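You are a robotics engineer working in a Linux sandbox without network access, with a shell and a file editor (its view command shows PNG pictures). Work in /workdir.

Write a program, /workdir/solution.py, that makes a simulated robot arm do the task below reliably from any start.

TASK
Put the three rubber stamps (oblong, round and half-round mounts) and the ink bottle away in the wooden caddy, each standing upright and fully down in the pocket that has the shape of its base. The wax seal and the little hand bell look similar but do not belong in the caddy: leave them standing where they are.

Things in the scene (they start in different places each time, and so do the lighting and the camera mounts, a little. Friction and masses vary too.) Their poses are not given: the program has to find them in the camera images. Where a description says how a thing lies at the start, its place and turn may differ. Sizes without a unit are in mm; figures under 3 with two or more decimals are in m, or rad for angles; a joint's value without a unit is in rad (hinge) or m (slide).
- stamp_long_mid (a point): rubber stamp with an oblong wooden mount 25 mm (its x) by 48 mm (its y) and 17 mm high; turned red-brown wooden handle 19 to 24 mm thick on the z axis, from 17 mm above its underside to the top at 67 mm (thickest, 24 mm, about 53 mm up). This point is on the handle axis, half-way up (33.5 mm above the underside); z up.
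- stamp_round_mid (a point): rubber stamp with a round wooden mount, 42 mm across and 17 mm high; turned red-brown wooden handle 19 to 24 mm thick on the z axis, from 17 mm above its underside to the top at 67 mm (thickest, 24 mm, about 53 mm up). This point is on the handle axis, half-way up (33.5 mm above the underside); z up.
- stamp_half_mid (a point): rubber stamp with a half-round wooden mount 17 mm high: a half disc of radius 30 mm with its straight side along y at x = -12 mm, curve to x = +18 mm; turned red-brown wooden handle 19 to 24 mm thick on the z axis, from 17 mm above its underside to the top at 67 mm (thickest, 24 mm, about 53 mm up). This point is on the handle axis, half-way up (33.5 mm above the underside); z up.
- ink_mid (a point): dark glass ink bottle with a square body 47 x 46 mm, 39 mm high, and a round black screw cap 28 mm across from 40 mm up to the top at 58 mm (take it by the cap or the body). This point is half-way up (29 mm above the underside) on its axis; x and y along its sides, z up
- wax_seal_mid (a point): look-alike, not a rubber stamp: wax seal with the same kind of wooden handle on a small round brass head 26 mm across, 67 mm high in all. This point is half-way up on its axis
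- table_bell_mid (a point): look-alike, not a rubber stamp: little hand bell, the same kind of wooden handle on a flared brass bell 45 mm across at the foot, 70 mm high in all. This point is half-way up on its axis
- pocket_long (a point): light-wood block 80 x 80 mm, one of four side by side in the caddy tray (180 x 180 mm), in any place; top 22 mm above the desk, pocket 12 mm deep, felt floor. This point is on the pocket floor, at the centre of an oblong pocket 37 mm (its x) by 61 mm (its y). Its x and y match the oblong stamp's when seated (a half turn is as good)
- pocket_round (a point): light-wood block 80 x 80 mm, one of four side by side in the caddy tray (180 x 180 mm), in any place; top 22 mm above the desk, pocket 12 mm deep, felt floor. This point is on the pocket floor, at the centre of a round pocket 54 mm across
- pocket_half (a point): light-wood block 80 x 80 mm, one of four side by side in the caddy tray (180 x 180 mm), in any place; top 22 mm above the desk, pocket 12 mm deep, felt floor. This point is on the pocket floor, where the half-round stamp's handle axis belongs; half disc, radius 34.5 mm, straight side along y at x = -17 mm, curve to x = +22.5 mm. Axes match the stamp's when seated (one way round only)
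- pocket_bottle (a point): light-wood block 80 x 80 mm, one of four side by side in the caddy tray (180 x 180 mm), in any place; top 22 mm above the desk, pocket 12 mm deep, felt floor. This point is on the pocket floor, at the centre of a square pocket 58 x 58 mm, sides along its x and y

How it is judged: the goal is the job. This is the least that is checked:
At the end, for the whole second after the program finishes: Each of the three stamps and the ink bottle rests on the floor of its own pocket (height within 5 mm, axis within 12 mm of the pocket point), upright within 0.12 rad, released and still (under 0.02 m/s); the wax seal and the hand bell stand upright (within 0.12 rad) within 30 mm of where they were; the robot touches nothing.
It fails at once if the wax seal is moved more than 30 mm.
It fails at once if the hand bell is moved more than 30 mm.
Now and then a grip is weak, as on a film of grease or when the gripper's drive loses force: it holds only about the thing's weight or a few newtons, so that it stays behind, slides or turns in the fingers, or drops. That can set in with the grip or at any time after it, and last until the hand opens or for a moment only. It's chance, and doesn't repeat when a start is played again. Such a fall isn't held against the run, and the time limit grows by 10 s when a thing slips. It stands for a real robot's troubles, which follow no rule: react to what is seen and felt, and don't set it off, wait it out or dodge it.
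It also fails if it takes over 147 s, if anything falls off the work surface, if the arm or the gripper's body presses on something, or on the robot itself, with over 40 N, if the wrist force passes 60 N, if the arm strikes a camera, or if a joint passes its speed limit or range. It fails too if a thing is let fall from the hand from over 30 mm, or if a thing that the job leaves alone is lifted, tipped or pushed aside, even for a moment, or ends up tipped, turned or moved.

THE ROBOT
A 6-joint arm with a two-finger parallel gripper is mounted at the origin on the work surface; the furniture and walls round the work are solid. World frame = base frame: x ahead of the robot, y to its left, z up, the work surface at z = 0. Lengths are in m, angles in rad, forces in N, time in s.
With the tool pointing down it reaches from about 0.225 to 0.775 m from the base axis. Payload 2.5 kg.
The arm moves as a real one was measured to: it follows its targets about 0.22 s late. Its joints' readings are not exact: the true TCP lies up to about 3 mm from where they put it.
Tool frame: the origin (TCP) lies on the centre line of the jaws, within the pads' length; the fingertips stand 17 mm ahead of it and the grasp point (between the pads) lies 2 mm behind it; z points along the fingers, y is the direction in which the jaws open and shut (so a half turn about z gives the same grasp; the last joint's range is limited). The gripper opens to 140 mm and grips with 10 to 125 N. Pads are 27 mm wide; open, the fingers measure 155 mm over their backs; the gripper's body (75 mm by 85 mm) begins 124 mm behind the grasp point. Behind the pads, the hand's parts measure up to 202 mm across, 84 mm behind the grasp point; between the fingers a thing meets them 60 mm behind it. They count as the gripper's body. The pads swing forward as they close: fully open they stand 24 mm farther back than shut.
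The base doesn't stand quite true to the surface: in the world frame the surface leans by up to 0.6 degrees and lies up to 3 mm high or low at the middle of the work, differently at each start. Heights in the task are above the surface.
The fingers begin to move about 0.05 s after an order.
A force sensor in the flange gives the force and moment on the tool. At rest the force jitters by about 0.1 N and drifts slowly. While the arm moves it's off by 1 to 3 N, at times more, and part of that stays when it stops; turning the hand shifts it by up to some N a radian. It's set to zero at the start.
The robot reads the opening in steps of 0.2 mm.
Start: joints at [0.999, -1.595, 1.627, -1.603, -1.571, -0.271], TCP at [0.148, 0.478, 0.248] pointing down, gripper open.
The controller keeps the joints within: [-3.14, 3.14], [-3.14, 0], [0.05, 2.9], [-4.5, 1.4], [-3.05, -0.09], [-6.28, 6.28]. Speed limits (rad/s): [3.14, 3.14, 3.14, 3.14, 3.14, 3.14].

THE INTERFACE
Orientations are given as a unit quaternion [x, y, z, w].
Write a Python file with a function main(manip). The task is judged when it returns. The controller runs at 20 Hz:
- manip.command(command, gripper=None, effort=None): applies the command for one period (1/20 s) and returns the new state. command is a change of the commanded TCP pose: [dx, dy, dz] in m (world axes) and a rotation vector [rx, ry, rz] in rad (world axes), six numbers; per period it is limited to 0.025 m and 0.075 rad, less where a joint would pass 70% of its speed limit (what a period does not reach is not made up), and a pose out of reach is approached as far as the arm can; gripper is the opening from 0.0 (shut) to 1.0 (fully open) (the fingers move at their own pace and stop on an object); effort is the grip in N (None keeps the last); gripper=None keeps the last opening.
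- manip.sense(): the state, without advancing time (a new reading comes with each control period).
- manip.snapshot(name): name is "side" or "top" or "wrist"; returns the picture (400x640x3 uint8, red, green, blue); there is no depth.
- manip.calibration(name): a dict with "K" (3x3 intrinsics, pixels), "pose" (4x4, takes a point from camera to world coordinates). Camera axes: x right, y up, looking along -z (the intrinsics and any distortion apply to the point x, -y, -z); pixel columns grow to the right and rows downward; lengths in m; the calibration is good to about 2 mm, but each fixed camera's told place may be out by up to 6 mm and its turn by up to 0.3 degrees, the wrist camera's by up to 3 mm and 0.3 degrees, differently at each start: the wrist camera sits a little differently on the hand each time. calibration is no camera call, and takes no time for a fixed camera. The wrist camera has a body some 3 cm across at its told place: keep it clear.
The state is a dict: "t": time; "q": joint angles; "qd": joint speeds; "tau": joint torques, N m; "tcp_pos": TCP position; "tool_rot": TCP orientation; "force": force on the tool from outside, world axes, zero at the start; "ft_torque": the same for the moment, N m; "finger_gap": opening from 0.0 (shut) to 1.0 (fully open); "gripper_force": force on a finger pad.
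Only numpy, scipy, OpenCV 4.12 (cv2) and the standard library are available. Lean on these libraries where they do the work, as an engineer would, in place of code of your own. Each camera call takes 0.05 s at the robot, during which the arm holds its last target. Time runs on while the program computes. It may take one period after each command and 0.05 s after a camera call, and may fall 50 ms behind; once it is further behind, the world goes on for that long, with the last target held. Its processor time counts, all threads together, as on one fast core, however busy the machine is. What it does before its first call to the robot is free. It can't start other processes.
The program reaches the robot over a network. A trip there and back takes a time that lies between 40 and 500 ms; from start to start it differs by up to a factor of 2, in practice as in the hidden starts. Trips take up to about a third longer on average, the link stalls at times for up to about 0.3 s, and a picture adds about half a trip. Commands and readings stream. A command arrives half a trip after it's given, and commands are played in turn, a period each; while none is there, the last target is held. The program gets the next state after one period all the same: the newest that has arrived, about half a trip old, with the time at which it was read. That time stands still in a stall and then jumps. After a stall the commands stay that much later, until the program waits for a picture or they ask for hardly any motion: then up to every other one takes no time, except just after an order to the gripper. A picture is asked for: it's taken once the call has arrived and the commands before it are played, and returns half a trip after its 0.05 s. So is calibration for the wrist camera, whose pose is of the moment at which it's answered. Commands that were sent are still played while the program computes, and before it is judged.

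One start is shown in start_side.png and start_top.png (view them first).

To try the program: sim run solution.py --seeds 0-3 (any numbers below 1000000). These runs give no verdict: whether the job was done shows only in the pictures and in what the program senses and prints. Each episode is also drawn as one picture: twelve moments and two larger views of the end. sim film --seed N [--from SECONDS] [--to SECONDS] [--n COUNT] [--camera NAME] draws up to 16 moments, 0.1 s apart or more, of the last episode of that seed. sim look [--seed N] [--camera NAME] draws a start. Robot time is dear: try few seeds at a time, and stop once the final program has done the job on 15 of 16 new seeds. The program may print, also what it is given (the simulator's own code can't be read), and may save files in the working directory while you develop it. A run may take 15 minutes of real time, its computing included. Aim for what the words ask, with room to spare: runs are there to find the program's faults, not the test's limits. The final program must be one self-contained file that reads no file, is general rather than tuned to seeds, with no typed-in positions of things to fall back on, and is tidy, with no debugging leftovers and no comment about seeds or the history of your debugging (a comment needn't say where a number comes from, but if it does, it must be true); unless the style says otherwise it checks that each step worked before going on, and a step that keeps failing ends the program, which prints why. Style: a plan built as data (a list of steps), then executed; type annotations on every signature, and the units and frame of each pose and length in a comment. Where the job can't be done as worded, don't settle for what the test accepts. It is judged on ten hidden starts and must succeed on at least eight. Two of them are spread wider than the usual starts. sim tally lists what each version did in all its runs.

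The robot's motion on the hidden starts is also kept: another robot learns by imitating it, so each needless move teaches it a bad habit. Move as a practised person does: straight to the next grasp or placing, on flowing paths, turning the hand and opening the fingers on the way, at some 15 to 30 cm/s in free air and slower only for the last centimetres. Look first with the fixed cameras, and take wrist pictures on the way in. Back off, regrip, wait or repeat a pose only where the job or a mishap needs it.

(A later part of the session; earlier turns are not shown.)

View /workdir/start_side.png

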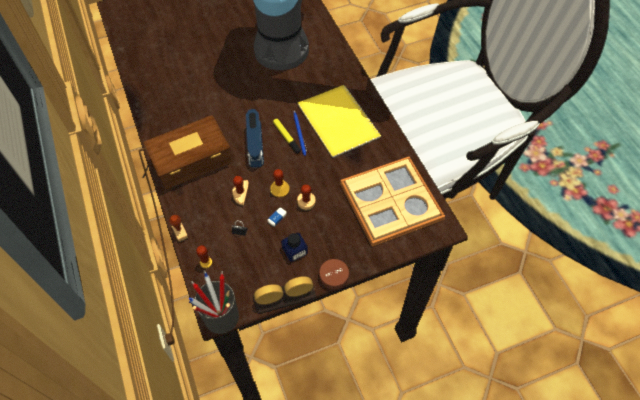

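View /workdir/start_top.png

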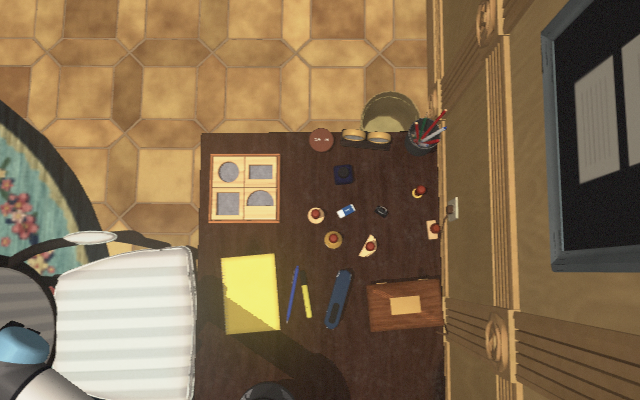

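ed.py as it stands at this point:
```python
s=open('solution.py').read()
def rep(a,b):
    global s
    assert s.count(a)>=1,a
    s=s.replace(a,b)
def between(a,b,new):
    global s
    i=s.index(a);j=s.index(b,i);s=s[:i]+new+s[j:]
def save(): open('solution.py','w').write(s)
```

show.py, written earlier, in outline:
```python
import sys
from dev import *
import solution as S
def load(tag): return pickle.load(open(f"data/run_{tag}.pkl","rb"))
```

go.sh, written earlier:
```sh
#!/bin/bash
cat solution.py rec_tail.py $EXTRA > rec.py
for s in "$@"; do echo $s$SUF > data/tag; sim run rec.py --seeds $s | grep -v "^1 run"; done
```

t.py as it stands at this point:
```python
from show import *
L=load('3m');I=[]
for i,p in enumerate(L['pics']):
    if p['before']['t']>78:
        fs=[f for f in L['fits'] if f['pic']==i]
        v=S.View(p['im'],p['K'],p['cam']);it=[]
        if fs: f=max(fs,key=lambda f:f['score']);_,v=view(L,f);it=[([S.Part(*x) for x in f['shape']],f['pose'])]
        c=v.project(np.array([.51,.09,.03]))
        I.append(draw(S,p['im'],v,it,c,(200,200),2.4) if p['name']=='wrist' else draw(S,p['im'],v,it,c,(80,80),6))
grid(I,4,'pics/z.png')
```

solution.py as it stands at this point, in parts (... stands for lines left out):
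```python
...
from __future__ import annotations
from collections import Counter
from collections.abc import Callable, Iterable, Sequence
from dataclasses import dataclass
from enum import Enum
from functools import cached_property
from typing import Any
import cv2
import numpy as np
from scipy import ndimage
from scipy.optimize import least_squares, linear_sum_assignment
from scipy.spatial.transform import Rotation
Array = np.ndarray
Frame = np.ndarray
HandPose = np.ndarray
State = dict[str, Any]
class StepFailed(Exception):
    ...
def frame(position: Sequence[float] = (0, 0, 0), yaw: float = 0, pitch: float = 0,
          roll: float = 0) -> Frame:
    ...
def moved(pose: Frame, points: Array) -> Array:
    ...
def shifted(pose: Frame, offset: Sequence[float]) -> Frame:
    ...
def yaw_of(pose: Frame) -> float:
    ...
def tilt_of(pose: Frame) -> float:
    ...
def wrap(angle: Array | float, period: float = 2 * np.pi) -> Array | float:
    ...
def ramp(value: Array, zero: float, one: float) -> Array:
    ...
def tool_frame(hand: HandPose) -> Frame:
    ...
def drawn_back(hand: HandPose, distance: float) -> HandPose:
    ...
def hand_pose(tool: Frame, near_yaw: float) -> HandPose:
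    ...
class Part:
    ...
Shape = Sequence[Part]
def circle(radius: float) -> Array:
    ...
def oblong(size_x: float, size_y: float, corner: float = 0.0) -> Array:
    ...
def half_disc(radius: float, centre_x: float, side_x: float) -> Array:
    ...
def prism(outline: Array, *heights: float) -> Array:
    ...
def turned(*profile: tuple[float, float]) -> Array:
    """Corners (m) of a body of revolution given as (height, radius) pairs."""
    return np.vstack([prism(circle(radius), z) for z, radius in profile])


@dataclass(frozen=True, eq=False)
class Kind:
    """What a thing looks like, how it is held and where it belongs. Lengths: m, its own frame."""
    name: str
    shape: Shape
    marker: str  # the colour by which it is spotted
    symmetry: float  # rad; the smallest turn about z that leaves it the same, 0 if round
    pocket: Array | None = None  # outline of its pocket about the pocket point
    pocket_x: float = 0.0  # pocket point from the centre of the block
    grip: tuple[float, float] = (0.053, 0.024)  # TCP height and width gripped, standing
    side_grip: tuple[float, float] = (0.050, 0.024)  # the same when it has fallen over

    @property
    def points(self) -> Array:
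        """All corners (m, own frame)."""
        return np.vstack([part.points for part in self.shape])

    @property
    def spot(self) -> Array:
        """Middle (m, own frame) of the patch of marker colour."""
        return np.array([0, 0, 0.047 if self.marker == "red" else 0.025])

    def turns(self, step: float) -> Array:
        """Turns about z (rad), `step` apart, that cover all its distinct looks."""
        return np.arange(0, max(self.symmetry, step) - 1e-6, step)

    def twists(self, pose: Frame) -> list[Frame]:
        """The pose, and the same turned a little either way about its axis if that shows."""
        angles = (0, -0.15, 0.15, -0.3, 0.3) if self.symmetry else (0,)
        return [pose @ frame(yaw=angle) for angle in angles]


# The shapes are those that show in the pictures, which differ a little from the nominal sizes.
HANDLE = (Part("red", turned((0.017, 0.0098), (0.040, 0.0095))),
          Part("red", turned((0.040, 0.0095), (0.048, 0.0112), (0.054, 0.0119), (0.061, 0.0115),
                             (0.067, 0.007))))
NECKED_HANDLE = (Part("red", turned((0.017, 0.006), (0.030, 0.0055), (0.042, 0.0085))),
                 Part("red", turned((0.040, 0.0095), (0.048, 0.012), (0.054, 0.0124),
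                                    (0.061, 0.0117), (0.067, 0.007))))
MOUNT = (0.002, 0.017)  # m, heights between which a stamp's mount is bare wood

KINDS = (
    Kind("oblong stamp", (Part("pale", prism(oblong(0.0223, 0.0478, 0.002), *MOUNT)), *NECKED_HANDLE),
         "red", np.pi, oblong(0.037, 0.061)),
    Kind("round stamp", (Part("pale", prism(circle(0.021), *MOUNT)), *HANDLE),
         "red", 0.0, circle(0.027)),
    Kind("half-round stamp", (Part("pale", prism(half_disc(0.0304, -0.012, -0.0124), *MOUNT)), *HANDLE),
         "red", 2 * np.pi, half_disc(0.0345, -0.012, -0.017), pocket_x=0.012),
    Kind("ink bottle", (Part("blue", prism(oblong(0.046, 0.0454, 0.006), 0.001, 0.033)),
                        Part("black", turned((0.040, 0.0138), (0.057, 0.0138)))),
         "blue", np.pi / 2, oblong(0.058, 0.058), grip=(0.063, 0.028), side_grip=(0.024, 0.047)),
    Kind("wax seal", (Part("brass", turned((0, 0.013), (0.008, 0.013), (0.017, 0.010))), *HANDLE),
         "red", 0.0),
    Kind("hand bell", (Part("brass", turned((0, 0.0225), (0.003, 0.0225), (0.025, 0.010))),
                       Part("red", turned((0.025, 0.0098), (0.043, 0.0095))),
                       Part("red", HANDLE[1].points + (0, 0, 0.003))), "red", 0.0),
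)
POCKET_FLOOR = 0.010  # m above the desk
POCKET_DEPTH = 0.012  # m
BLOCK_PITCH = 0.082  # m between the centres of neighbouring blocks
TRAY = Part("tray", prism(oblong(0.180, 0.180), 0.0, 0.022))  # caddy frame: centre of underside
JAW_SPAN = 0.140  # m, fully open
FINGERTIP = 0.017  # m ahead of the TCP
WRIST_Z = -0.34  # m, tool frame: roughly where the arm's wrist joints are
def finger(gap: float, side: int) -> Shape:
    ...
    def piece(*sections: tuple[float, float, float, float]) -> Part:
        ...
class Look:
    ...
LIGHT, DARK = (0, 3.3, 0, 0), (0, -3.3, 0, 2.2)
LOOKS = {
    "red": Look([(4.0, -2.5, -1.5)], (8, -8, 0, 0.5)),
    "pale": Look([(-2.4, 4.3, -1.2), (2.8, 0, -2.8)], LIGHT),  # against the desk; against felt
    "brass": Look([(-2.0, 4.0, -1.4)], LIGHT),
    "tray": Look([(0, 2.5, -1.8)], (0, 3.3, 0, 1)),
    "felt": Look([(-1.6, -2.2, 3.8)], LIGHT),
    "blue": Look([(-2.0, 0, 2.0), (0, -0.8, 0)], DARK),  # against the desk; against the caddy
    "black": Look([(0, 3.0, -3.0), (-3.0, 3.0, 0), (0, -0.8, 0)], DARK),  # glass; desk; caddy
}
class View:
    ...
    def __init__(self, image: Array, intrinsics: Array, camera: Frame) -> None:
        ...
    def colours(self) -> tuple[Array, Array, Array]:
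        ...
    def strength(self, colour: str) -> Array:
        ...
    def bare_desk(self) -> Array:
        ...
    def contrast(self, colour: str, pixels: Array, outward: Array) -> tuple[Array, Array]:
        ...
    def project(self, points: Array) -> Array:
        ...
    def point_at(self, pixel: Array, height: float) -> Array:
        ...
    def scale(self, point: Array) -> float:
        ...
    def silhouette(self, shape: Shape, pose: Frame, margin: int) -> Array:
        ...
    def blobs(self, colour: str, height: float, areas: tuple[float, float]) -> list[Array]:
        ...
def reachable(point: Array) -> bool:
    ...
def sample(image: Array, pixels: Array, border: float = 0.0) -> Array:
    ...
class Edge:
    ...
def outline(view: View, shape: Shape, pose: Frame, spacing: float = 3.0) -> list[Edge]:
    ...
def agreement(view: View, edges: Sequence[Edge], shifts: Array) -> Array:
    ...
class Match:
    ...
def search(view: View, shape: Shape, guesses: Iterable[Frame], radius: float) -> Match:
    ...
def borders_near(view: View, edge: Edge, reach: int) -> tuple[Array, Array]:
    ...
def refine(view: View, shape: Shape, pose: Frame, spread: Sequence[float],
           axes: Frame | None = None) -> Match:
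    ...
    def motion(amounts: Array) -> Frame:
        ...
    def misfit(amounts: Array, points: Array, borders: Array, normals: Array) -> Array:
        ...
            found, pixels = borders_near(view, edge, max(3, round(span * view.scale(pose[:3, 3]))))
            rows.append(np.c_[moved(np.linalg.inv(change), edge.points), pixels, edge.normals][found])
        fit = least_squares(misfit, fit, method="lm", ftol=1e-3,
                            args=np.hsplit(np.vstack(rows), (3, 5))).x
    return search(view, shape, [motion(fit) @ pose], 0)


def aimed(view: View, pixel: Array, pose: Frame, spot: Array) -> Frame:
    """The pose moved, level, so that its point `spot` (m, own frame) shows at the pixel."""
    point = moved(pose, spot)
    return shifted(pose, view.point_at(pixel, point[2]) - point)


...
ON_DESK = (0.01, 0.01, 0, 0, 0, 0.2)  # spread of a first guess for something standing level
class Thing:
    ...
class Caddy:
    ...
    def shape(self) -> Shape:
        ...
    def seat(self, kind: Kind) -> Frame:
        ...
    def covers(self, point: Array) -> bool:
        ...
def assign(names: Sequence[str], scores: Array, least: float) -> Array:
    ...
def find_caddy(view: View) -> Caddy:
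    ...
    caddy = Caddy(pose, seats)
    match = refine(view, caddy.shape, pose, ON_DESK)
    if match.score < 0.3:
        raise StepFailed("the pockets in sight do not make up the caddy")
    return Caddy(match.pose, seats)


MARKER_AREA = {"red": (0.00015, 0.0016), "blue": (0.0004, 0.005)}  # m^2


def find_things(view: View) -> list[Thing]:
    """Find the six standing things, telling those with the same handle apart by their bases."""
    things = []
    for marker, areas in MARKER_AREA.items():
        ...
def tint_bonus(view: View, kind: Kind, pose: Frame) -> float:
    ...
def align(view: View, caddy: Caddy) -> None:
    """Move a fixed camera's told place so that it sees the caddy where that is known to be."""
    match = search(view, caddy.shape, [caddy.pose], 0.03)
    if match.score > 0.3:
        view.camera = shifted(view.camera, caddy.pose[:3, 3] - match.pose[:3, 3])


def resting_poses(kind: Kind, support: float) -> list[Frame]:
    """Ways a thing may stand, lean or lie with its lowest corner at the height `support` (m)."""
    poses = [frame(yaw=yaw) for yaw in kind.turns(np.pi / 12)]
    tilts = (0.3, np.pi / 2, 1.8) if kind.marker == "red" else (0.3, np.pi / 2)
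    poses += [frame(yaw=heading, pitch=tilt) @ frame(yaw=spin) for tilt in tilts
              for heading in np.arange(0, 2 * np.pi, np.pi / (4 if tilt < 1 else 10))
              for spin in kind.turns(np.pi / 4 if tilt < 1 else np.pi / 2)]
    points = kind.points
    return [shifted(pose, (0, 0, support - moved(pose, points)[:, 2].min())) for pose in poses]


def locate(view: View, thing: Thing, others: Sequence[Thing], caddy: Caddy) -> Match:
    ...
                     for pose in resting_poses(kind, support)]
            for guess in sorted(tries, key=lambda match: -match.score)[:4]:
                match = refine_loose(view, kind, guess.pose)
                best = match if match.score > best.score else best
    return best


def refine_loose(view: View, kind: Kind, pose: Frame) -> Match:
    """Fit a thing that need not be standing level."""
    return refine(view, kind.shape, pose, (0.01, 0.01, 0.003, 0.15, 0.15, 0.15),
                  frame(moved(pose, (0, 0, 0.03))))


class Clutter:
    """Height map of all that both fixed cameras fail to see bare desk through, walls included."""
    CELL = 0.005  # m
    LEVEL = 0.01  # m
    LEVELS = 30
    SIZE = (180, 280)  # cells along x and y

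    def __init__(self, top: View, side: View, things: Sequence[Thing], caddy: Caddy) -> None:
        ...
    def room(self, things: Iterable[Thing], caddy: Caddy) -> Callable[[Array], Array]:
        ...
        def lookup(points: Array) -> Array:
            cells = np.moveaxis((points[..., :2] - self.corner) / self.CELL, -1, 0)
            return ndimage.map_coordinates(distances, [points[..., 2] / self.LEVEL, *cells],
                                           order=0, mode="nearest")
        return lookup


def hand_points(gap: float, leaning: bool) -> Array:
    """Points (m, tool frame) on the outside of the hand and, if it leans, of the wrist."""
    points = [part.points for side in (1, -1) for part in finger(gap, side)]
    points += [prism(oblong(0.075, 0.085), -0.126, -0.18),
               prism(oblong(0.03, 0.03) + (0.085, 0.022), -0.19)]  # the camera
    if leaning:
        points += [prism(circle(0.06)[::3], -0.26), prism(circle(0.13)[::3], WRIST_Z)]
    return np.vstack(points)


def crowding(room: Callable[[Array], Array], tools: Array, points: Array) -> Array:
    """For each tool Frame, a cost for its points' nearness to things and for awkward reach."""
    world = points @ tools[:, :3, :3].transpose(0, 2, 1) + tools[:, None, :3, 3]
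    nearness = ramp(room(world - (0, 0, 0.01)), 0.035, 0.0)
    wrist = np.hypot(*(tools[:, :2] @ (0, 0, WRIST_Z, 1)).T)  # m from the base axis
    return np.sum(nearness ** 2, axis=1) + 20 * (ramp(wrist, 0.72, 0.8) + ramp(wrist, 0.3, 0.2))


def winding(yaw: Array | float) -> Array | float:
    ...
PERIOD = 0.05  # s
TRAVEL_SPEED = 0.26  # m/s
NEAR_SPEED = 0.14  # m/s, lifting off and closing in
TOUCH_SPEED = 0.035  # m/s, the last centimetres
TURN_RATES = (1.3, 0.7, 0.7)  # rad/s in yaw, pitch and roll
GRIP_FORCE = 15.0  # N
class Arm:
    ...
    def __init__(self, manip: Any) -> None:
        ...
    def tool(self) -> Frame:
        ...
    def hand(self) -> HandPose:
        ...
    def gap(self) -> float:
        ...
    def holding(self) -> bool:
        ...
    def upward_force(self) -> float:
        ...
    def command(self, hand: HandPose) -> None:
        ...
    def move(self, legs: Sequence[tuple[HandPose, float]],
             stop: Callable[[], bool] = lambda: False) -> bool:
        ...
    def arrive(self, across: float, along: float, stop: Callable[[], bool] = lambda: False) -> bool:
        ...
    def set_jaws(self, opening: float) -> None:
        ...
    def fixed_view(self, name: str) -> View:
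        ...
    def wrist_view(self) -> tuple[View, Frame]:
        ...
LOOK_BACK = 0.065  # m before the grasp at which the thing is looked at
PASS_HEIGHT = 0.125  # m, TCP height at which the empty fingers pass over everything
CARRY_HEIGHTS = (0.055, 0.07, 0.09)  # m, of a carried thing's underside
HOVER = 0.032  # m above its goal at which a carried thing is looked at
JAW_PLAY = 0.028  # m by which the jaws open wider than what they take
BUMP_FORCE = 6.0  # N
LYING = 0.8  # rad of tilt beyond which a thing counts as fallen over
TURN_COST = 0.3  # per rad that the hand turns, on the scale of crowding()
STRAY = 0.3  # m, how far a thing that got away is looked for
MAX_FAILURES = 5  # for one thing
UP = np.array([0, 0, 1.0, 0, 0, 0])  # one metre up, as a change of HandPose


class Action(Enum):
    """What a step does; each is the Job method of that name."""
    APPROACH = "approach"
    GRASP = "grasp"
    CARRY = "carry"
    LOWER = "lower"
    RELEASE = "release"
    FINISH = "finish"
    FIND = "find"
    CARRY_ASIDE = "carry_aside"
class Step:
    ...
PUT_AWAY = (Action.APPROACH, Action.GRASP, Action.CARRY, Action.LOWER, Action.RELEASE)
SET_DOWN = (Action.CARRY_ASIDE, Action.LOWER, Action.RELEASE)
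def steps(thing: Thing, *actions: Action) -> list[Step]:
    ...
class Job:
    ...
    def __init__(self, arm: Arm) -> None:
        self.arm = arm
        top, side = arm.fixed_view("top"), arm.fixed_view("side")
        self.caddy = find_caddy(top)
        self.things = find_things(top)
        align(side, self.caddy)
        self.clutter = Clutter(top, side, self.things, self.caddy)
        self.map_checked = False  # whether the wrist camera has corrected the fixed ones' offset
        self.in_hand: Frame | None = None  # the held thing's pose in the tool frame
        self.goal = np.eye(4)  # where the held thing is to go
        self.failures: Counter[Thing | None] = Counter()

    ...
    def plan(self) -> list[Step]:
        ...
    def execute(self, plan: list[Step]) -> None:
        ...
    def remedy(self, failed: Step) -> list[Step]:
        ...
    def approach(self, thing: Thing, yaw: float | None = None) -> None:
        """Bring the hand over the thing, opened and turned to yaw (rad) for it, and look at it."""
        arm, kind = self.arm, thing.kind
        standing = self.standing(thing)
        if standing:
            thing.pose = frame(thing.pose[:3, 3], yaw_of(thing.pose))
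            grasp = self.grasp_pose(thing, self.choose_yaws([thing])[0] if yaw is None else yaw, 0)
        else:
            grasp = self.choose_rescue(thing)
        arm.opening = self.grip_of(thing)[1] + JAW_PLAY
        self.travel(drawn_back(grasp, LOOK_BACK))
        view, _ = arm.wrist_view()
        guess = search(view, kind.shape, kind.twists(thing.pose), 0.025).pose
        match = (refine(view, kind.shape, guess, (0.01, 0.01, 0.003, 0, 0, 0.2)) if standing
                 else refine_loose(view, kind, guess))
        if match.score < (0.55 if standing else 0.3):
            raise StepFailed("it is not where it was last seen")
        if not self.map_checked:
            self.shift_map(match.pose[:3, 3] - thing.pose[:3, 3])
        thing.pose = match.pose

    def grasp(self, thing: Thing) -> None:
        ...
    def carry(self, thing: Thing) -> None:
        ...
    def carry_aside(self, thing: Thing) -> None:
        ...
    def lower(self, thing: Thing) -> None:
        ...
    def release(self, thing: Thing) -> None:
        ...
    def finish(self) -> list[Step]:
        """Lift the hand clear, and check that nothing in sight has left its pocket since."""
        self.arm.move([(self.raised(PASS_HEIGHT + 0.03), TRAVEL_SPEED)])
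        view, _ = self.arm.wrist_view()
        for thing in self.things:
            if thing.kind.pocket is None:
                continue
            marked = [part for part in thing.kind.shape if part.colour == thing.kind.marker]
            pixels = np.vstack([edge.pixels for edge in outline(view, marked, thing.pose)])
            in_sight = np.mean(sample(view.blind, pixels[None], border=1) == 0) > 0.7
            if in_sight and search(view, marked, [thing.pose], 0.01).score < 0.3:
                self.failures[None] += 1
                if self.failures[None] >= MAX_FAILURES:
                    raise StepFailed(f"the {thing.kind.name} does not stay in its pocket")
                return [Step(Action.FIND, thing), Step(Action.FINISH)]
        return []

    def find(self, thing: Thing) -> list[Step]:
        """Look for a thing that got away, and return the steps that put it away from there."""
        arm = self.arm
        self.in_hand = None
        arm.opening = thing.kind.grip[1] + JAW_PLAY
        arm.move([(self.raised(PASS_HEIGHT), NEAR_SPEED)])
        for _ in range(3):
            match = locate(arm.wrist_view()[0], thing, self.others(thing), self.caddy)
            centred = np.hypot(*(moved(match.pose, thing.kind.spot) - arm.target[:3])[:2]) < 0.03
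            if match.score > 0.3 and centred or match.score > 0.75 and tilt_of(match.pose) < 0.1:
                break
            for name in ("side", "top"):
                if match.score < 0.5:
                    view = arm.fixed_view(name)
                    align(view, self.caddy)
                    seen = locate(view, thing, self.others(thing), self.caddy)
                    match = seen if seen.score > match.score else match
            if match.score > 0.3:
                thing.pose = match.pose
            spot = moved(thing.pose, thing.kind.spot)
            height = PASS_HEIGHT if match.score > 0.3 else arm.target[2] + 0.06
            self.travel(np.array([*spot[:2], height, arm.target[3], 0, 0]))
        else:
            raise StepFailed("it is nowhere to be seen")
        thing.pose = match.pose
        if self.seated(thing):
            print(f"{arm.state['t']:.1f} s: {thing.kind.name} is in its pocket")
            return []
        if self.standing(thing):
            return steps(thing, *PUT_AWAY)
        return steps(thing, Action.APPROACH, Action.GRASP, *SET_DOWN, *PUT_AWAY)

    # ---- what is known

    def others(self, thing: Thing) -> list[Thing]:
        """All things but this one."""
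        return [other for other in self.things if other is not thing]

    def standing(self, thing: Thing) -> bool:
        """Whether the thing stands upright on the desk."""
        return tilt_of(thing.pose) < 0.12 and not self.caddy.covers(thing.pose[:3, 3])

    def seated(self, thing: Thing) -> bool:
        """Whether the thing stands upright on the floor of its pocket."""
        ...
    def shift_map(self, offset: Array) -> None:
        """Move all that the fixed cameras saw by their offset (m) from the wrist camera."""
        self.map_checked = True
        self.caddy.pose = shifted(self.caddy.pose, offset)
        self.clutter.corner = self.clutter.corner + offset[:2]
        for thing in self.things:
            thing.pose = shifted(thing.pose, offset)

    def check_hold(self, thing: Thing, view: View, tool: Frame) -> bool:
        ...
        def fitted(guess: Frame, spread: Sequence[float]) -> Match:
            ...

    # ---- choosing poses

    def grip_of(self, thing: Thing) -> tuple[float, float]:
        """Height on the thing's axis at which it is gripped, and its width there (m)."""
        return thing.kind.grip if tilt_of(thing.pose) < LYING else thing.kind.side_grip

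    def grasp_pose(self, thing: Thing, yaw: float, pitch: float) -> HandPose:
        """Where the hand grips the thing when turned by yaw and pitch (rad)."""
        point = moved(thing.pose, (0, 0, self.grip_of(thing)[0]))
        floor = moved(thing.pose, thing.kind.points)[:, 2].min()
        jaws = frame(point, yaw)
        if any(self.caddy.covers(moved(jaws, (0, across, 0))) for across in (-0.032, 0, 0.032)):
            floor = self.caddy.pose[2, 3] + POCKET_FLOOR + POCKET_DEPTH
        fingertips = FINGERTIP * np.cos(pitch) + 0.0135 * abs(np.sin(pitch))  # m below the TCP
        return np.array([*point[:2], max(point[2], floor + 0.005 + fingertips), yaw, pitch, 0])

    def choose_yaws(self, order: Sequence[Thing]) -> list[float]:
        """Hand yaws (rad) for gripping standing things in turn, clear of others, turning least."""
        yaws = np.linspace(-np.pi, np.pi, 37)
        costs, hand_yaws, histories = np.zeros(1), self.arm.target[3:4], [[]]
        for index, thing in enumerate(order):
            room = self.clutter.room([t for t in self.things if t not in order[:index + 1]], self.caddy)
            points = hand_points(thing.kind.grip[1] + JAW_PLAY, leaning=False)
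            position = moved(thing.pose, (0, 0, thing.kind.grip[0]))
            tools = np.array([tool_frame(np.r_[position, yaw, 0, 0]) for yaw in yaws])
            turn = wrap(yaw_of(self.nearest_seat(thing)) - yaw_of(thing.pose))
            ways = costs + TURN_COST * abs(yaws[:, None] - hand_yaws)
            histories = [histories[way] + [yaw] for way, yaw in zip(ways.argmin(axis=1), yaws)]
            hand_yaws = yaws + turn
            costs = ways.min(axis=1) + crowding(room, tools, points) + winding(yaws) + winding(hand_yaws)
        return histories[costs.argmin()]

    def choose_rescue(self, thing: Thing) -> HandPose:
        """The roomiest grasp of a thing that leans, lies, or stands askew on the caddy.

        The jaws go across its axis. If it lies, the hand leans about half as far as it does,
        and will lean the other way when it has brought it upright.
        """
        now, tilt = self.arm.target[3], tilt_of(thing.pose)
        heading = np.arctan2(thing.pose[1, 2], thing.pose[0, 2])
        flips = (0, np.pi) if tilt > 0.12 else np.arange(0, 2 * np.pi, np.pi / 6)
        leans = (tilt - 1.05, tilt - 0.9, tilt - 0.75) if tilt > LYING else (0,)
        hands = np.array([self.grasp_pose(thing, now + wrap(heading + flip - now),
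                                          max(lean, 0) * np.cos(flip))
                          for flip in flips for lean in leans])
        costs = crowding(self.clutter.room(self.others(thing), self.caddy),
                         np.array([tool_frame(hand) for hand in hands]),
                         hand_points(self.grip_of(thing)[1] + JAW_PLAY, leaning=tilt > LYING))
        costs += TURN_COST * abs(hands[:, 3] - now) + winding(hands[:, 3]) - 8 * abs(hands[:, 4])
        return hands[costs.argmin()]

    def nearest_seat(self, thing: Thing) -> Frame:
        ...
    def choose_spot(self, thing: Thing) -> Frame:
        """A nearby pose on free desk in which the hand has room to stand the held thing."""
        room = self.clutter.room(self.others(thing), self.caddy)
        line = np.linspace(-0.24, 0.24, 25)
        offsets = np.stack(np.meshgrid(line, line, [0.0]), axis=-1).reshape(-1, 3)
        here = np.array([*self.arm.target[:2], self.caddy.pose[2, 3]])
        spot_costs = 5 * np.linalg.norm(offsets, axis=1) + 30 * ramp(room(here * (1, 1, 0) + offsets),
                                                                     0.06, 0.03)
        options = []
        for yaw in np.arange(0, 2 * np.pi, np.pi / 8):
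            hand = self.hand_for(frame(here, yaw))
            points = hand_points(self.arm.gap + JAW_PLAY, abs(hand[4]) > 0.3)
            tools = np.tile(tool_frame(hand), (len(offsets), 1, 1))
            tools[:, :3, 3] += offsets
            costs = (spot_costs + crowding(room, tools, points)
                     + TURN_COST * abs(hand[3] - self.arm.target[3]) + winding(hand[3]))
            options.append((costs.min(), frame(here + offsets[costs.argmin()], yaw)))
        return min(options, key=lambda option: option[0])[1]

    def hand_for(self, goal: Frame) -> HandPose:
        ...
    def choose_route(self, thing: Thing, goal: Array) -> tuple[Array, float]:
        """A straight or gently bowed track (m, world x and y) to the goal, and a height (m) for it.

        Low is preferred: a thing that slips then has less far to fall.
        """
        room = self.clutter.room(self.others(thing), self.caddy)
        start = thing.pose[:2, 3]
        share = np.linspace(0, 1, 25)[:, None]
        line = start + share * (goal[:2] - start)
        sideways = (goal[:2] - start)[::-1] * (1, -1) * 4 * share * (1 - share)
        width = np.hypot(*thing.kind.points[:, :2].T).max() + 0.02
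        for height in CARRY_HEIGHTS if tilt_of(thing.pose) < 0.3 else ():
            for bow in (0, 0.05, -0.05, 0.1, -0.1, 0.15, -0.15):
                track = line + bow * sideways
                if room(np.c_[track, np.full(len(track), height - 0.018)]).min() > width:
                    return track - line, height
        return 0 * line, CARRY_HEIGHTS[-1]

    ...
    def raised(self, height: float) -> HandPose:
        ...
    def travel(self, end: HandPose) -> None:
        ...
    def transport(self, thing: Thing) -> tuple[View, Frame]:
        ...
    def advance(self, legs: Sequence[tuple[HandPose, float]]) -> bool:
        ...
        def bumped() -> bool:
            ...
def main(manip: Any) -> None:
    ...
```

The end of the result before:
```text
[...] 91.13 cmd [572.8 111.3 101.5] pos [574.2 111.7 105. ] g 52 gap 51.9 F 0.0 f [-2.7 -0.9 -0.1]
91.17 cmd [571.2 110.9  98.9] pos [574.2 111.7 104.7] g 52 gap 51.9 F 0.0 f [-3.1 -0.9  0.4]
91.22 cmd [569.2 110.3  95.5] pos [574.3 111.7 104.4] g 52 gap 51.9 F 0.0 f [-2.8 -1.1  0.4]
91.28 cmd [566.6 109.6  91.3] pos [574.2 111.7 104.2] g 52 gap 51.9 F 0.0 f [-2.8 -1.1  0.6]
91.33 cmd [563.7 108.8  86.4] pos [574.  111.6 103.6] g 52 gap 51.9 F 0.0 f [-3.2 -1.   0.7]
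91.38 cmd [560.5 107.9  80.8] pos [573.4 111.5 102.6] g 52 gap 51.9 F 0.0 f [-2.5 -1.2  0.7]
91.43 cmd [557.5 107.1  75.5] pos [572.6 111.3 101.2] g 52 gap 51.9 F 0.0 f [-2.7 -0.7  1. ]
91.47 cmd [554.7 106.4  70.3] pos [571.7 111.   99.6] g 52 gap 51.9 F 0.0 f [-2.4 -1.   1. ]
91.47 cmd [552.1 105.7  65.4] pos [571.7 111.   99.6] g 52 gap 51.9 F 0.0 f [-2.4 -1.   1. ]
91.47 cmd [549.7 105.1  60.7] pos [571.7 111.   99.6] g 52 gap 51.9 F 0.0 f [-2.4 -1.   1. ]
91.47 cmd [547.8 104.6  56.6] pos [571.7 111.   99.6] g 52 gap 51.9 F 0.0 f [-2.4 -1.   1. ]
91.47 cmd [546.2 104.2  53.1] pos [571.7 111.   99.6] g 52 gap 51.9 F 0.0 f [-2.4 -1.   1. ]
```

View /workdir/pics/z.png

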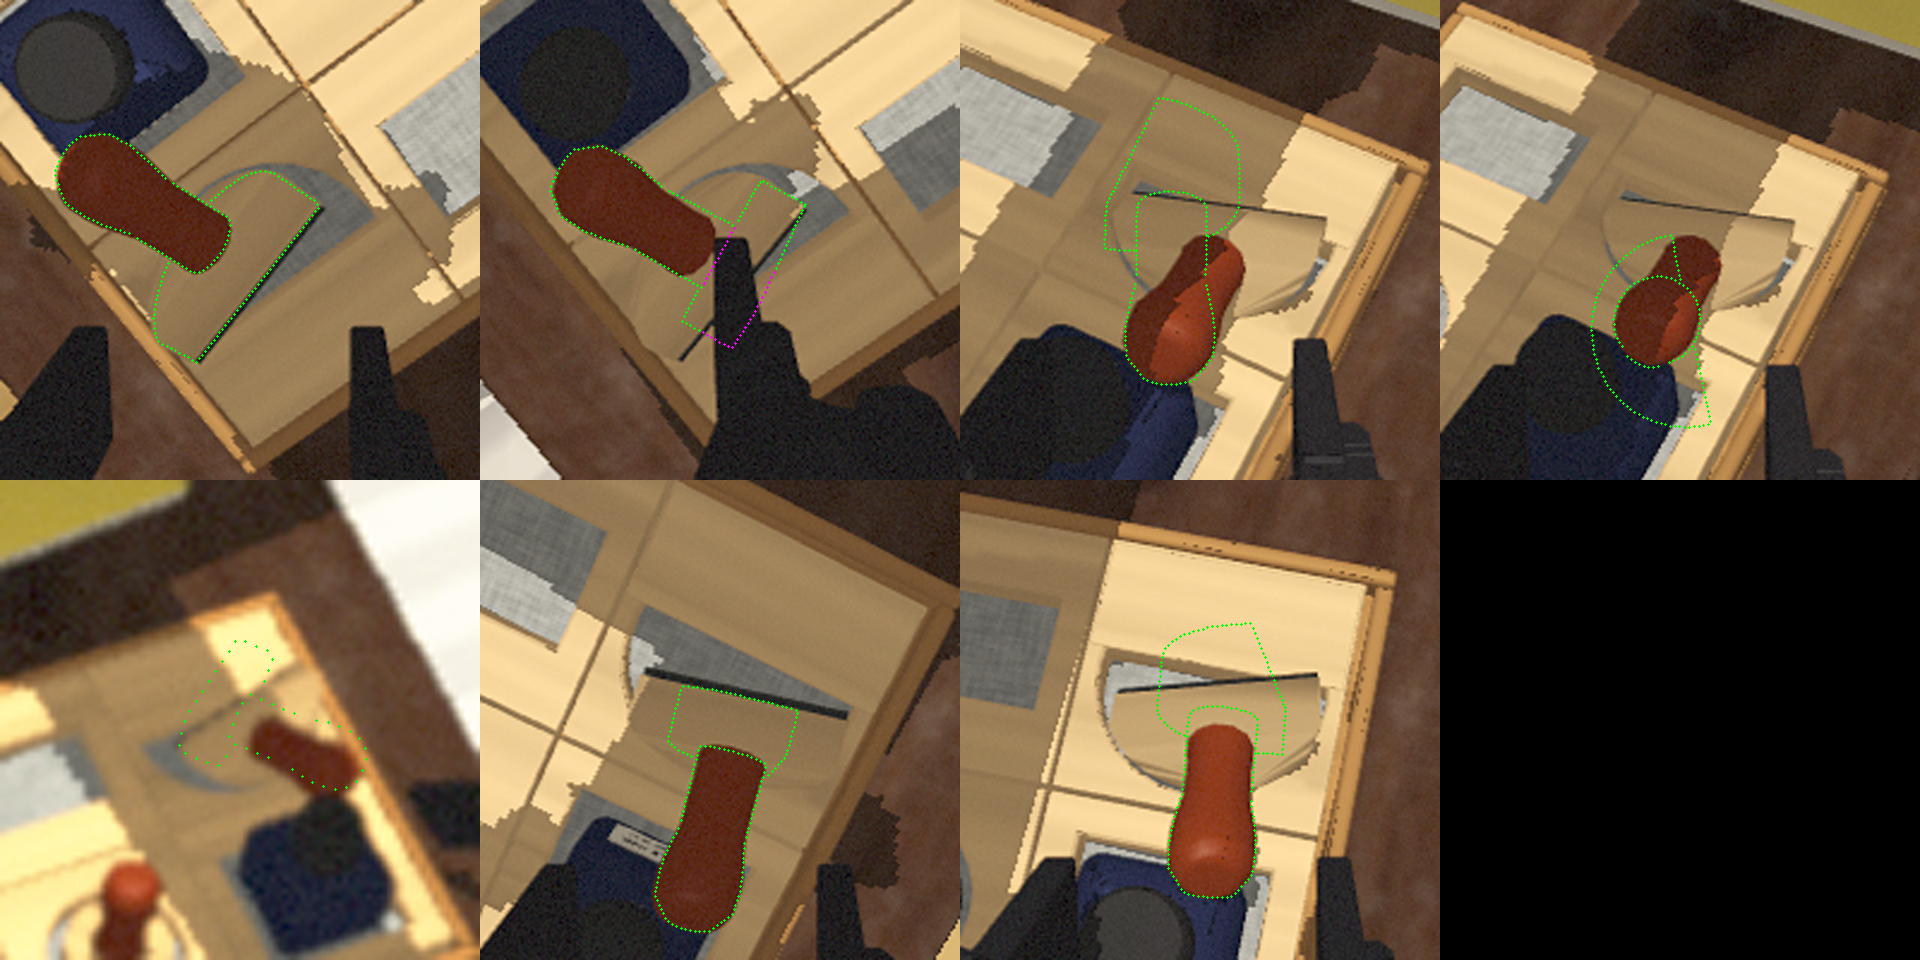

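```bash
cd /workdir; python3 - <<'E'
from ed import *
between("def resting_poses(","def refine_loose(",'''def resting_poses(kind: Kind, tilts: Sequence[float], support: float) -> list[Frame]:
    """Poses at the given tilts (rad), facing every way, the lowest corner at `support` (m)."""
    poses = [frame(yaw=heading, pitch=tilt) @ frame(yaw=spin) for tilt in tilts
             for heading in np.linspace(0, 2 * np.pi, 1 + round(19 * np.sin(tilt)), endpoint=False)
             for spin in kind.turns(np.pi / 12 if tilt == 0 else np.pi / 4 if tilt < 1 else np.pi / 2)]
    points = kind.points
    return [shifted(pose, (0, 0, support - moved(pose, points)[:, 2].min())) for pose in poses]


def locate(view: View, thing: Thing, others: Sequence[Thing], caddy: Caddy) -> Match:
    """Find a thing that has got away, whether it now stands, leans or lies."""
    kind = thing.kind
    taken = [moved(other.pose, other.kind.spot) for other in others if other.kind.marker == kind.marker]
    patches = [patch for patch in view.blobs(kind.marker, 0.03, MARKER_AREA[kind.marker])
               if np.hypot(*(view.point_at(patch, 0.03) - thing.pose[:3, 3])[:2]) < STRAY
               and all(np.hypot(*(patch - view.project(spot))) > 0.018 * view.scale(spot)
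                       for spot in taken)]
    best = Match(thing.pose, 0.0)
    for tilts in ((0,), (np.pi / 2, 1.8), (0.3, 0.6, 0.9, 1.25)):  # the likelier first
        for patch in patches:
            support = caddy.pose[2, 3] + (POCKET_FLOOR + POCKET_DEPTH / 3) * caddy.covers(
                view.point_at(patch, 0.04))
            tries = [search(view, kind.shape, [aimed(view, patch, pose, kind.spot)], 0.009)
                     for pose in resting_poses(kind, tilts, support)]
            for guess in sorted(tries, key=lambda match: -match.score)[:6]:
                match = refine_loose(view, kind, guess.pose)
                best = match if match.score > best.score else best
        if best.score > 0.85:
            break
    return best


''')
rep("(0.01, 0.01, 0.003, 0.15, 0.15, 0.15)","(0.01, 0.01, 0.004, 0.15, 0.15, 0.15)")
rep("MARKER_AREA = {","STRAY = 0.3  # m, how far from where it was lost a thing is looked for\nMARKER_AREA = {")
rep("STRAY = 0.3  # m, how far a thing that got away is looked for\n","")
rep("def aimed(",'''def in_sight(view: View, shape: Shape, pose: Frame) -> bool:
    """Whether most of the shape's outline is in the picture and not hidden."""
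    pixels = np.vstack([edge.pixels for edge in outline(view, shape, pose)])
    return bool(np.mean(sample(view.blind, pixels[None], border=1) == 0) > 0.8)


def aimed(''')
between("            pixels = np.vstack([edge.pixels for edge in outline(view, marked","                self.failures[None] += 1",'''            if in_sight(view, marked, thing.pose) and search(view, marked, [thing.pose], 0.01).score < 0.4:
''')
rep("prism(oblong(0.046, 0.0454, 0.006), 0.001, 0.033)","np.vstack([prism(oblong(0.046, 0.0454, 0.006), 0.001, 0.033),\n                                               prism(circle(0.014), 0.039)])")
between("class Clutter:","def hand_points(",'''CELL = 0.005  # m, of a height map
LEVEL = 0.01  # m
LEVELS = 30


@dataclass
class HeightMap:
    """How high things reach above the desk, on a grid along world x and y."""
    corner: Array  # m, world frame: the first cell, on the desk
    heights: Array  # m above the desk

    def cells(self, points: Array) -> Array:
        """Grid coordinates, in the first axis, of world points (m)."""
        return np.moveaxis((points - self.corner) / (CELL, CELL, LEVEL), -1, 0)

    def including(self, solids: Iterable[Array]) -> HeightMap:
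        """The map with convex solids, each given by its corners (m, world frame), added."""
        heights = self.heights
        for points in solids:
            hull = cv2.convexHull(np.rint(self.cells(points)[1::-1].T).astype(np.int32))
            top = points[:, 2].max() - self.corner[2]
            heights = np.maximum(heights, cv2.fillConvexPoly(np.zeros_like(heights), hull, top))
        return HeightMap(self.corner, heights)

    @cached_property
    def distances(self) -> Array:
        """For each cell and level, the distance (m) to the nearest cell that reaches above it."""
        return CELL * np.dstack([cv2.distanceTransform(np.uint8(self.heights < (level + 0.1) * LEVEL),
                                                       cv2.DIST_L2, 5) for level in range(LEVELS)])

    def room(self, points: Array) -> Array:
        """Level distance (m) from world points (m) to anything as high as they are."""
        return ndimage.map_coordinates(self.distances, self.cells(points), order=0, mode="nearest")

    def depth(self, points: Array) -> Array:
        """How far (m) world points (m) are below the top of what is at or right beside them."""
        tops = ndimage.map_coordinates(cv2.dilate(self.heights, None), self.cells(points)[:2],
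                                       order=0, mode="nearest")
        return self.corner[2] + tops - points[..., 2]


def map_clutter(top: View, side: View, things: Sequence[Thing], caddy: Caddy) -> HeightMap:
    """All else in reach, walls too: a place is free only if a camera sees bare desk through it."""
    masks = [cv2.morphologyEx(cv2.medianBlur(np.uint8(~view.bare_desk()), 3), cv2.MORPH_CLOSE,
                              np.ones((7, 7))) for view in (top, side)]
    for shape, pose in [([TRAY], caddy.pose), *((thing.kind.shape, thing.pose) for thing in things)]:
        masks[0][top.silhouette(shape, pose, 3) > 0] = 0
    regions, _ = ndimage.label(masks[0] == 0)  # the largest is the desk; others only look like it
    masks[0] = np.uint8(regions != 1 + np.bincount(regions.ravel())[1:].argmax())
    corner, size = np.array([0, -0.7, 0]), (180, 280)
    cells = corner + CELL * np.dstack([*np.indices(size), np.zeros(size)])
    solid, heights = np.ones(size, bool), np.zeros(size, np.float32)
    for level in range(LEVELS):
        for view, mask in zip((top, side), masks):
            solid &= sample(mask, view.project(cells + (0, 0, level * LEVEL)), border=1) > 0
        heights[solid] += LEVEL
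    return HeightMap(corner, heights)


''')
rep("def crowding(room: Callable[[Array], Array],","def crowding(around: HeightMap,")
rep("ramp(room(world","ramp(around.room(world")
rep("Clutter(top, side","map_clutter(top, side")
rep("self.clutter.corner + offset[:2]","self.clutter.corner + offset")
rep("room = self.clutter.room([t for t in self.things if t not in order[:index + 1]], self.caddy)","around = self.surroundings(*order[:index + 1])")
rep("room = self.clutter.room(self.others(thing), self.caddy)","around = self.surroundings(thing)")
rep("crowding(room,","crowding(around,")
rep("ramp(room(here * (1, 1, 0) + offsets),\n                                                                     0.06, 0.03)","ramp(around.room(here + offsets), 0.06, 0.03)")
rep("if room(np.c_[track","if around.room(np.c_[track")
between("    def others(self","    def standing(",'''    def surroundings(self, *without: Thing) -> HeightMap:
        """Height map of all on the desk but the given things."""
        solids = [moved(thing.pose, part.points) for thing in self.things if thing not in without
                  for part in thing.kind.shape]
        return self.clutter.including([*solids, moved(self.caddy.pose, TRAY.points)])

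''')
between("    def grasp_pose(self","    def choose_yaws",'''    def grasp_pose(self, thing: Thing, yaw: float, pitch: float) -> HandPose:
        """Where the hand, at yaw and pitch (rad), grips the thing without touching anything else."""
        height, width = self.grip_of(thing)
        hand = np.array([*moved(thing.pose, (0, 0, height)), yaw, pitch, 0])
        if self.standing(thing):
            return hand
        pads = np.vstack([finger(width + JAW_PLAY, side)[0].points for side in (1, -1)])
        points = moved(tool_frame(hand), (pads[:, None] + pads[None]).reshape(-1, 3) / 2)
        points = points[np.linalg.norm(points - hand[:3], axis=1) > width / 2]
        return hand + max(self.surroundings(thing).depth(points).max() + 0.004, 0) * UP

''')
rep('''        pads = np.vstack([finger(width + JAW_PLAY, side)[0].points for side in (1, -1)])
        points = moved(tool_frame(hand), (pads[:, None] + pads[None]).reshape(-1, 3) / 2)
        points = points[np.linalg.norm(points - hand[:3], axis=1) > width / 2]
        return hand + max(self.surroundings(thing).depth(points).max() + 0.004, 0) * UP''','''        pads = [finger(width + JAW_PLAY, side)[0].points for side in (1, -1)]
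        edges = np.vstack([np.linspace(pad[:4], pad[4:], 9) for pad in pads])
        depth = self.surroundings(thing).depth(moved(tool_frame(hand), edges)).max()
        return hand + max(depth + 0.004, 0) * UP''')
rep("crowding(self.clutter.room(self.others(thing), self.caddy),","crowding(self.surroundings(thing),")
rep(" - 8 * abs(hands[:, 4])\n","\n        costs += 1000 * hands[:, 2] - 8 * abs(hands[:, 4])  # a deep grip, and the lean shared evenly\n")
rep("(0.55 if standing else 0.3)","(0.6 if standing else 0.45)")
between("        for _ in range(3):\n            match = locate","        if self.seated(thing):",'''        others = [other for other in self.things if other is not thing]
        for needed in (0.75, 0.6, 0.5):  # score; any but the first look is from a better place
            view, _ = arm.wrist_view()
            match = locate(view, thing, others, self.caddy)
            if match.score > needed and in_sight(view, thing.kind.shape, match.pose):
                thing.pose = match.pose
                break
            for name in ("side", "top"):
                if match.score < 0.5:
                    view = arm.fixed_view(name)
                    align(view, self.caddy)
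                    match = max(match, locate(view, thing, others, self.caddy), key=lambda m: m.score)
            seen = match.score > 0.35
            thing.pose = match.pose if seen else thing.pose
            over = np.array([*moved(thing.pose, thing.kind.spot)[:2], 0, arm.target[3], 0, 0])
            over[:2] -= 0.045 * tool_frame(over)[:2, 0]  # so that it shows beyond the fingers
            self.travel(over + (PASS_HEIGHT if seen else arm.target[2] + 0.06) * UP)
        else:
            raise StepFailed("it is nowhere to be seen")
''')
save()
E
cat > t.py <<'E'
from show import *
L=load('3m');I=[]
d=pickle.load(open('data/p_3.pkl','rb'));top=S.View(d['top'],d['top_cal']['K'],d['top_cal']['pose']);c=S.find_caddy(top);T=S.find_things(top)
c.pose=[f for f in L['fits'] if f['shape'][0][0]=='tray'][-1]['pose']
for t in T:
    if t.kind.name[:3] in('ink','rou'): t.pose=c.seat(t.kind)
th=T[2];th.pose=c.seat(th.kind)
for i,p in enumerate(L['pics']):
    if p['before']['t']>78 and p['name']=='wrist':
        fs=[f for f in L['fits'] if f['pic']==i]
        _,v=view(L,fs[0]);t=time.process_time();m=S.locate(v,th,[t for t in T if t is not th],c)
        print(round(m.score,2),S.moved(m.pose,(0,0,.05))*1000,np.degrees(S.tilt_of(m.pose)),m.pose[:3,2],m.pose[:3,0],time.process_time()-t)
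        I.append(draw(S,p['im'],v,[(th.kind.shape,m.pose)],v.project(np.array([.51,.09,.03])),(200,200),2.4))
grid(I,3,'pics/z.png')
E
python3 t.py
```

View /workdir/pics/z.png

```text
0.88 [543.1 105.7  47.1] 58.52130462647588 [0.8 0.2 0.5] [ 0.5  0.2 -0.8] 0.7264075490000002
0.87 [541.9 105.2  47.3] 58.14752244821808 [0.8 0.2 0.5] [ 0.5  0.2 -0.8] 0.7002342100000001
0.52 [550.1 106.9  59.7] 18.730827602132006 [0.2 0.3 0.9] [ 0.6  0.7 -0.3] 0.719653826
0.5 [550.  107.4  60.9] 19.55953842796334 [0.2 0.3 0.9] [ 0.6  0.7 -0.3] 0.698902489
0.81 [544.4 104.4  52.5] 53.74003207674057 [0.8 0.2 0.6] [ 0.5  0.2 -0.8] 0.7229919279999999
0.8 [543.5 103.6  45. ] 58.00744152563653 [0.8 0.2 0.5] [ 0.5  0.2 -0.8] 0.7532531220000003
```

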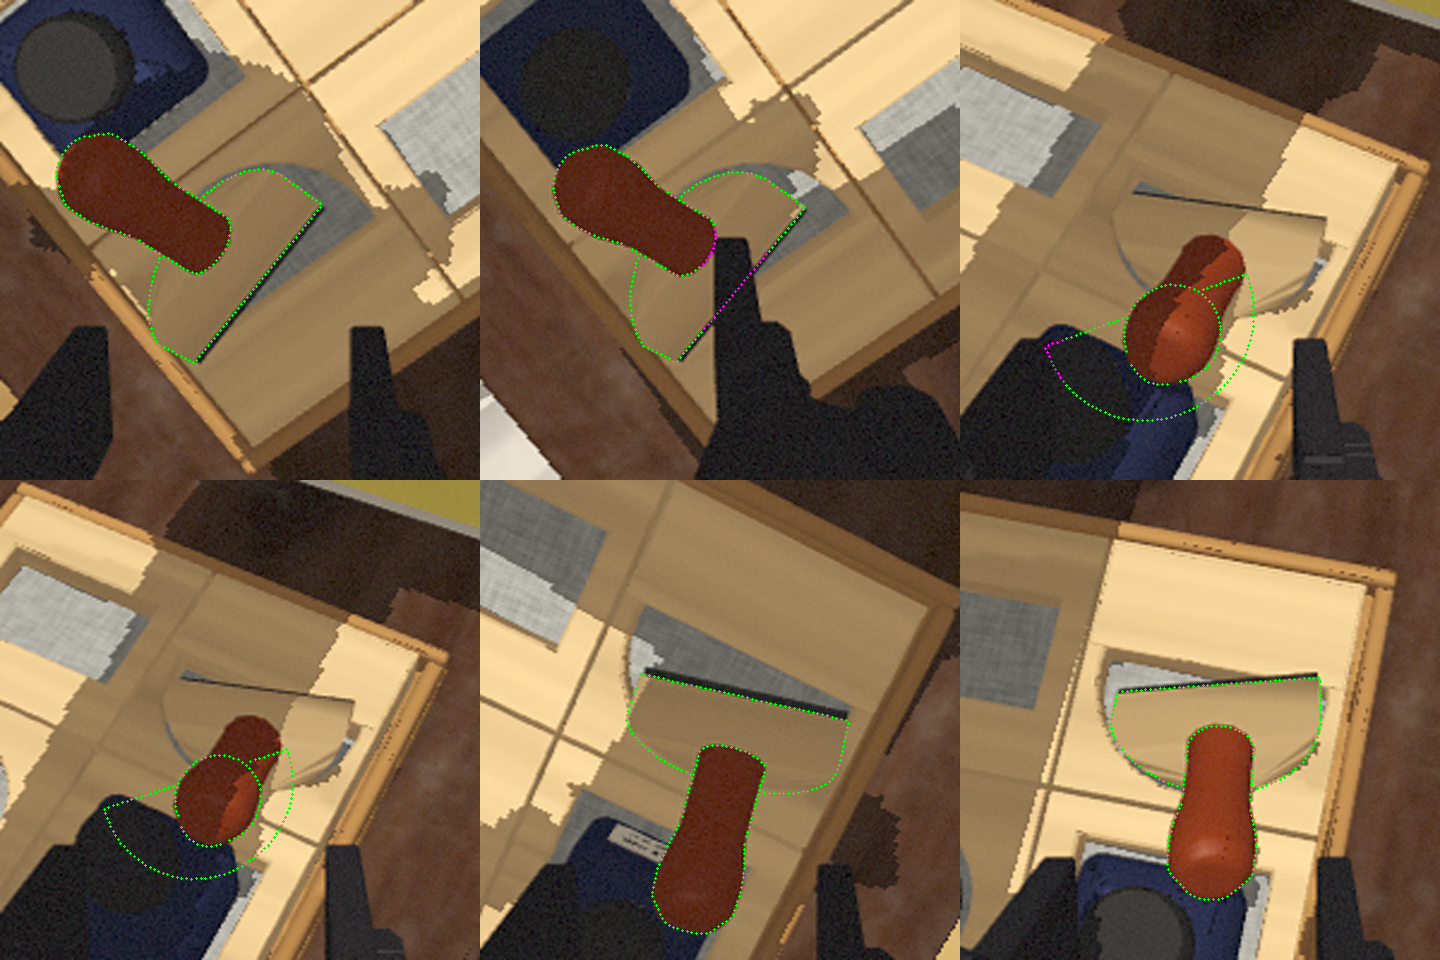

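```bash
cd /workdir; python3 - <<'E'
from ed import *
between("def resting_poses(","    points = kind.points",'''def resting_poses(kind: Kind, tilt: float, support: float) -> list[Frame]:
    """Poses at a tilt (rad), facing every way, with the lowest corner at height `support` (m)."""
    headings = np.linspace(0, 2 * np.pi, 1 + round(23 * np.sin(tilt)), endpoint=False)
    spins = kind.turns(np.pi / 12 if tilt == 0 else np.pi / 4 if tilt < 1 else np.pi / 2)
    poses = [frame(yaw=heading, pitch=tilt) @ frame(yaw=spin) for heading in headings for spin in spins]
''')
rep("for tilts in ((0,), (np.pi / 2, 1.8), (0.3, 0.6, 0.9, 1.25)):","for tilt in (0, np.pi / 2, 1.8, 0.3, 0.6, 0.9, 1.25):")
rep("resting_poses(kind, tilts, support)","resting_poses(kind, tilt, support)")
rep('''[:6]:
                match = refine_loose(view, kind, guess.pose)''','''[:4]:
                match = refine_loose(view, kind, refine_loose(view, kind, guess.pose).pose)''')
rep("for needed in (0.75, 0.6, 0.5):","for needed in (0.75, 0.65, 0.55):")
rep("(0.6 if standing else 0.45)","(0.6 if standing else 0.5)")
save()
E
python3 t.py
echo "- - R-0.008,0.006,0.4 L0.4" > data/modes; EXTRA=mishap.py SUF=m ./go.sh 3; python3 show.py 3m | cut -c1-200 | tail -n +11
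```

```text
0.89 [542.9 106.6  43.7] 59.38988269261994 [0.8 0.2 0.5] [ 0.5  0.2 -0.9] 0.2930379630000002
0.86 [542.2 104.6  49.6] 57.165942465742674 [0.8 0.2 0.5] [ 0.5  0.2 -0.8] 0.9745963660000001
0.73 [542.  102.7  46.3] 57.48010704240886 [0.8 0.2 0.5] [ 0.5  0.2 -0.8] 1.113267526
0.73 [541.  102.3  45.1] 57.47500808739701 [0.8 0.2 0.5] [ 0.5  0.2 -0.8] 1.1161801990000004
0.81 [545.8 104.7  49.1] 75.03515741676524 [0.9 0.2 0.3] [ 0.1  0.6 -0.8] 1.1304851530000004
0.81 [543.4 103.5  43.8] 58.16819699005362 [0.8 0.2 0.5] [ 0.5  0.2 -0.8] 1.1624888569999996
seed 3: ran (48.05 s, 5.85 s of it while the program computed)
  peaks (forces smoothed over 0.04 s; joint_speed as a share of its limit): {'wrist_N': 4.65, 'joint_speed': 0.49}
  printed:
    10.6 s: ink bottle is in its pocket
    18.8 s: round stamp is in its pocket
    27.7 s: carry half-round stamp: STAGED R-0.008,0.006,0.4
    32.6 s: grasp half-round stamp: the jaws shut to 0 mm
    37.3 s: grasp half-round stamp: the jaws shut to 0 mm
    41.9 s: grasp half-round stamp: the jaws shut to 0 mm
    Giving up: grasp half-round stamp: the jaws shut to 0 mm (5 failures)
seed 3 drawn, picture: /workdir/pics/film_31_3.png
 18.3- 18.8 release round st [579.5   9.7  62.5] [20. -0.  0.] gap 50.1 F 0 fz -0.3 | obj [578.5   9.4   6.6] yaw -1 tilt 1.2 off [-0.9  0.  -1. ] sc 0.98
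 18.8- 20.9 approach half-ro [ 589.6 -202.6  116.9] [40.  0.  0.] gap 51.9 F 0 fz -0.4 | obj [ 589.1 -202.5   -1.4] yaw 99 tilt 0.0 sc 0.96
 20.9- 22.5 grasp half-round [ 589.1 -202.5   51.7] [40. -0. -0.] gap 22.3 F 15 fz 2.7 | obj [ 589.4 -202.8   -0.6] yaw 99 tilt 0.5 inhand [ 0.1  0.4 52.5] -59.4 sc 0.99
 27.7- 28.1 find half-round  [497.4  94.  129.6] [-33.5  -0.    0. ] gap 51.9 F 0 fz -0.8 | obj [502.2  95.   21.7] yaw 30 tilt 65.3 sc 0.33 0.33 0.31 0.32 0.32 0.32 0.33 0.31 0.77 0.77 0.75 0.77 
 28.1- 31.0 approach half-ro [548.4 116.7 152.5] [25.1  5.1 -0. ] gap 51.9 F 0 fz -0.2 | obj [500.8  93.2  19.8] yaw 32 tilt 62.3 sc 0.79
 31.0- 32.6 grasp half-round [541.4 110.8  87.7] [25.2  5.1 -0. ] gap 0.0 F 0 fz -0.5 | obj [500.8  93.2  19.8] yaw 32 tilt 62.3 sc 
 32.6- 33.5 find half-round  [544.4 112.1 122.4] [25.2  5.1 -0. ] gap 51.9 F 0 fz -0.8 | obj [501.8  93.4  21.3] yaw 32 tilt 61.6 sc 0.39 0.38 0.40 0.38 0.38 0.41 0.39 0.39 0.67 0.67 0.50 0.50 
 33.5- 35.6 approach half-ro [543.8 111.7 150.9] [23.7  1.8 -0. ] gap 51.9 F 0 fz -0.8 | obj [501.7  93.6  20.9] yaw 32 tilt 61.8 sc 0.80
 35.6- 37.3 grasp half-round [542.2 111.1  86.9] [23.5  1.5 -0. ] gap 0.0 F 0 fz 0.1 | obj [501.7  93.6  20.9] yaw 32 tilt 61.8 sc 
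 37.3- 38.3 find half-round  [543.2 111.5 123. ] [23.5  1.5 -0. ] gap 51.9 F 0 fz -0.8 | obj [503.3  93.7  24.9] yaw 31 tilt 60.8 sc 0.52 0.51 0.50 0.50 0.56 0.55 0.53 0.51 0.68 0.68 0.67 0.79 
 38.3- 40.3 approach half-ro [544.1 111.5 150.5] [23.6  0.7 -0. ] gap 51.9 F 0 fz -0.8 | obj [503.1  93.9  23.5] yaw 32 tilt 60.8 sc 0.81
 40.3- 41.9 grasp half-round [543.1 111.2  86.8] [23.6  0.7 -0. ] gap 0.2 F 0 fz 0.3 | obj [503.1  93.9  23.5] yaw 32 tilt 60.8 sc 
 41.9- 42.9 find half-round  [543.6 111.3 122.6] [23.6  0.7 -0. ] gap 51.9 F 0 fz -1.1 | obj [499.3  92.8  16.7] yaw 32 tilt 63.9 sc 0.49 0.49 0.56 0.56 0.53 0.52 0.57 0.54 0.68 0.68 0.67 0.79 
 42.9- 45.0 approach half-ro [544.5 112.4 150.8] [23.6  3.4 -0. ] gap 51.9 F 0 fz -0.8 | obj [499.4  92.9  16.9] yaw 32 tilt 63.4 sc 0.80
 45.0- 46.6 grasp half-round [540.4 110.8  87.4] [23.6  3.8 -0. ] gap 0.0 F 0 fz -0.1 | obj [499.4  92.9  16.9] yaw 32 tilt 63.4 sc
```

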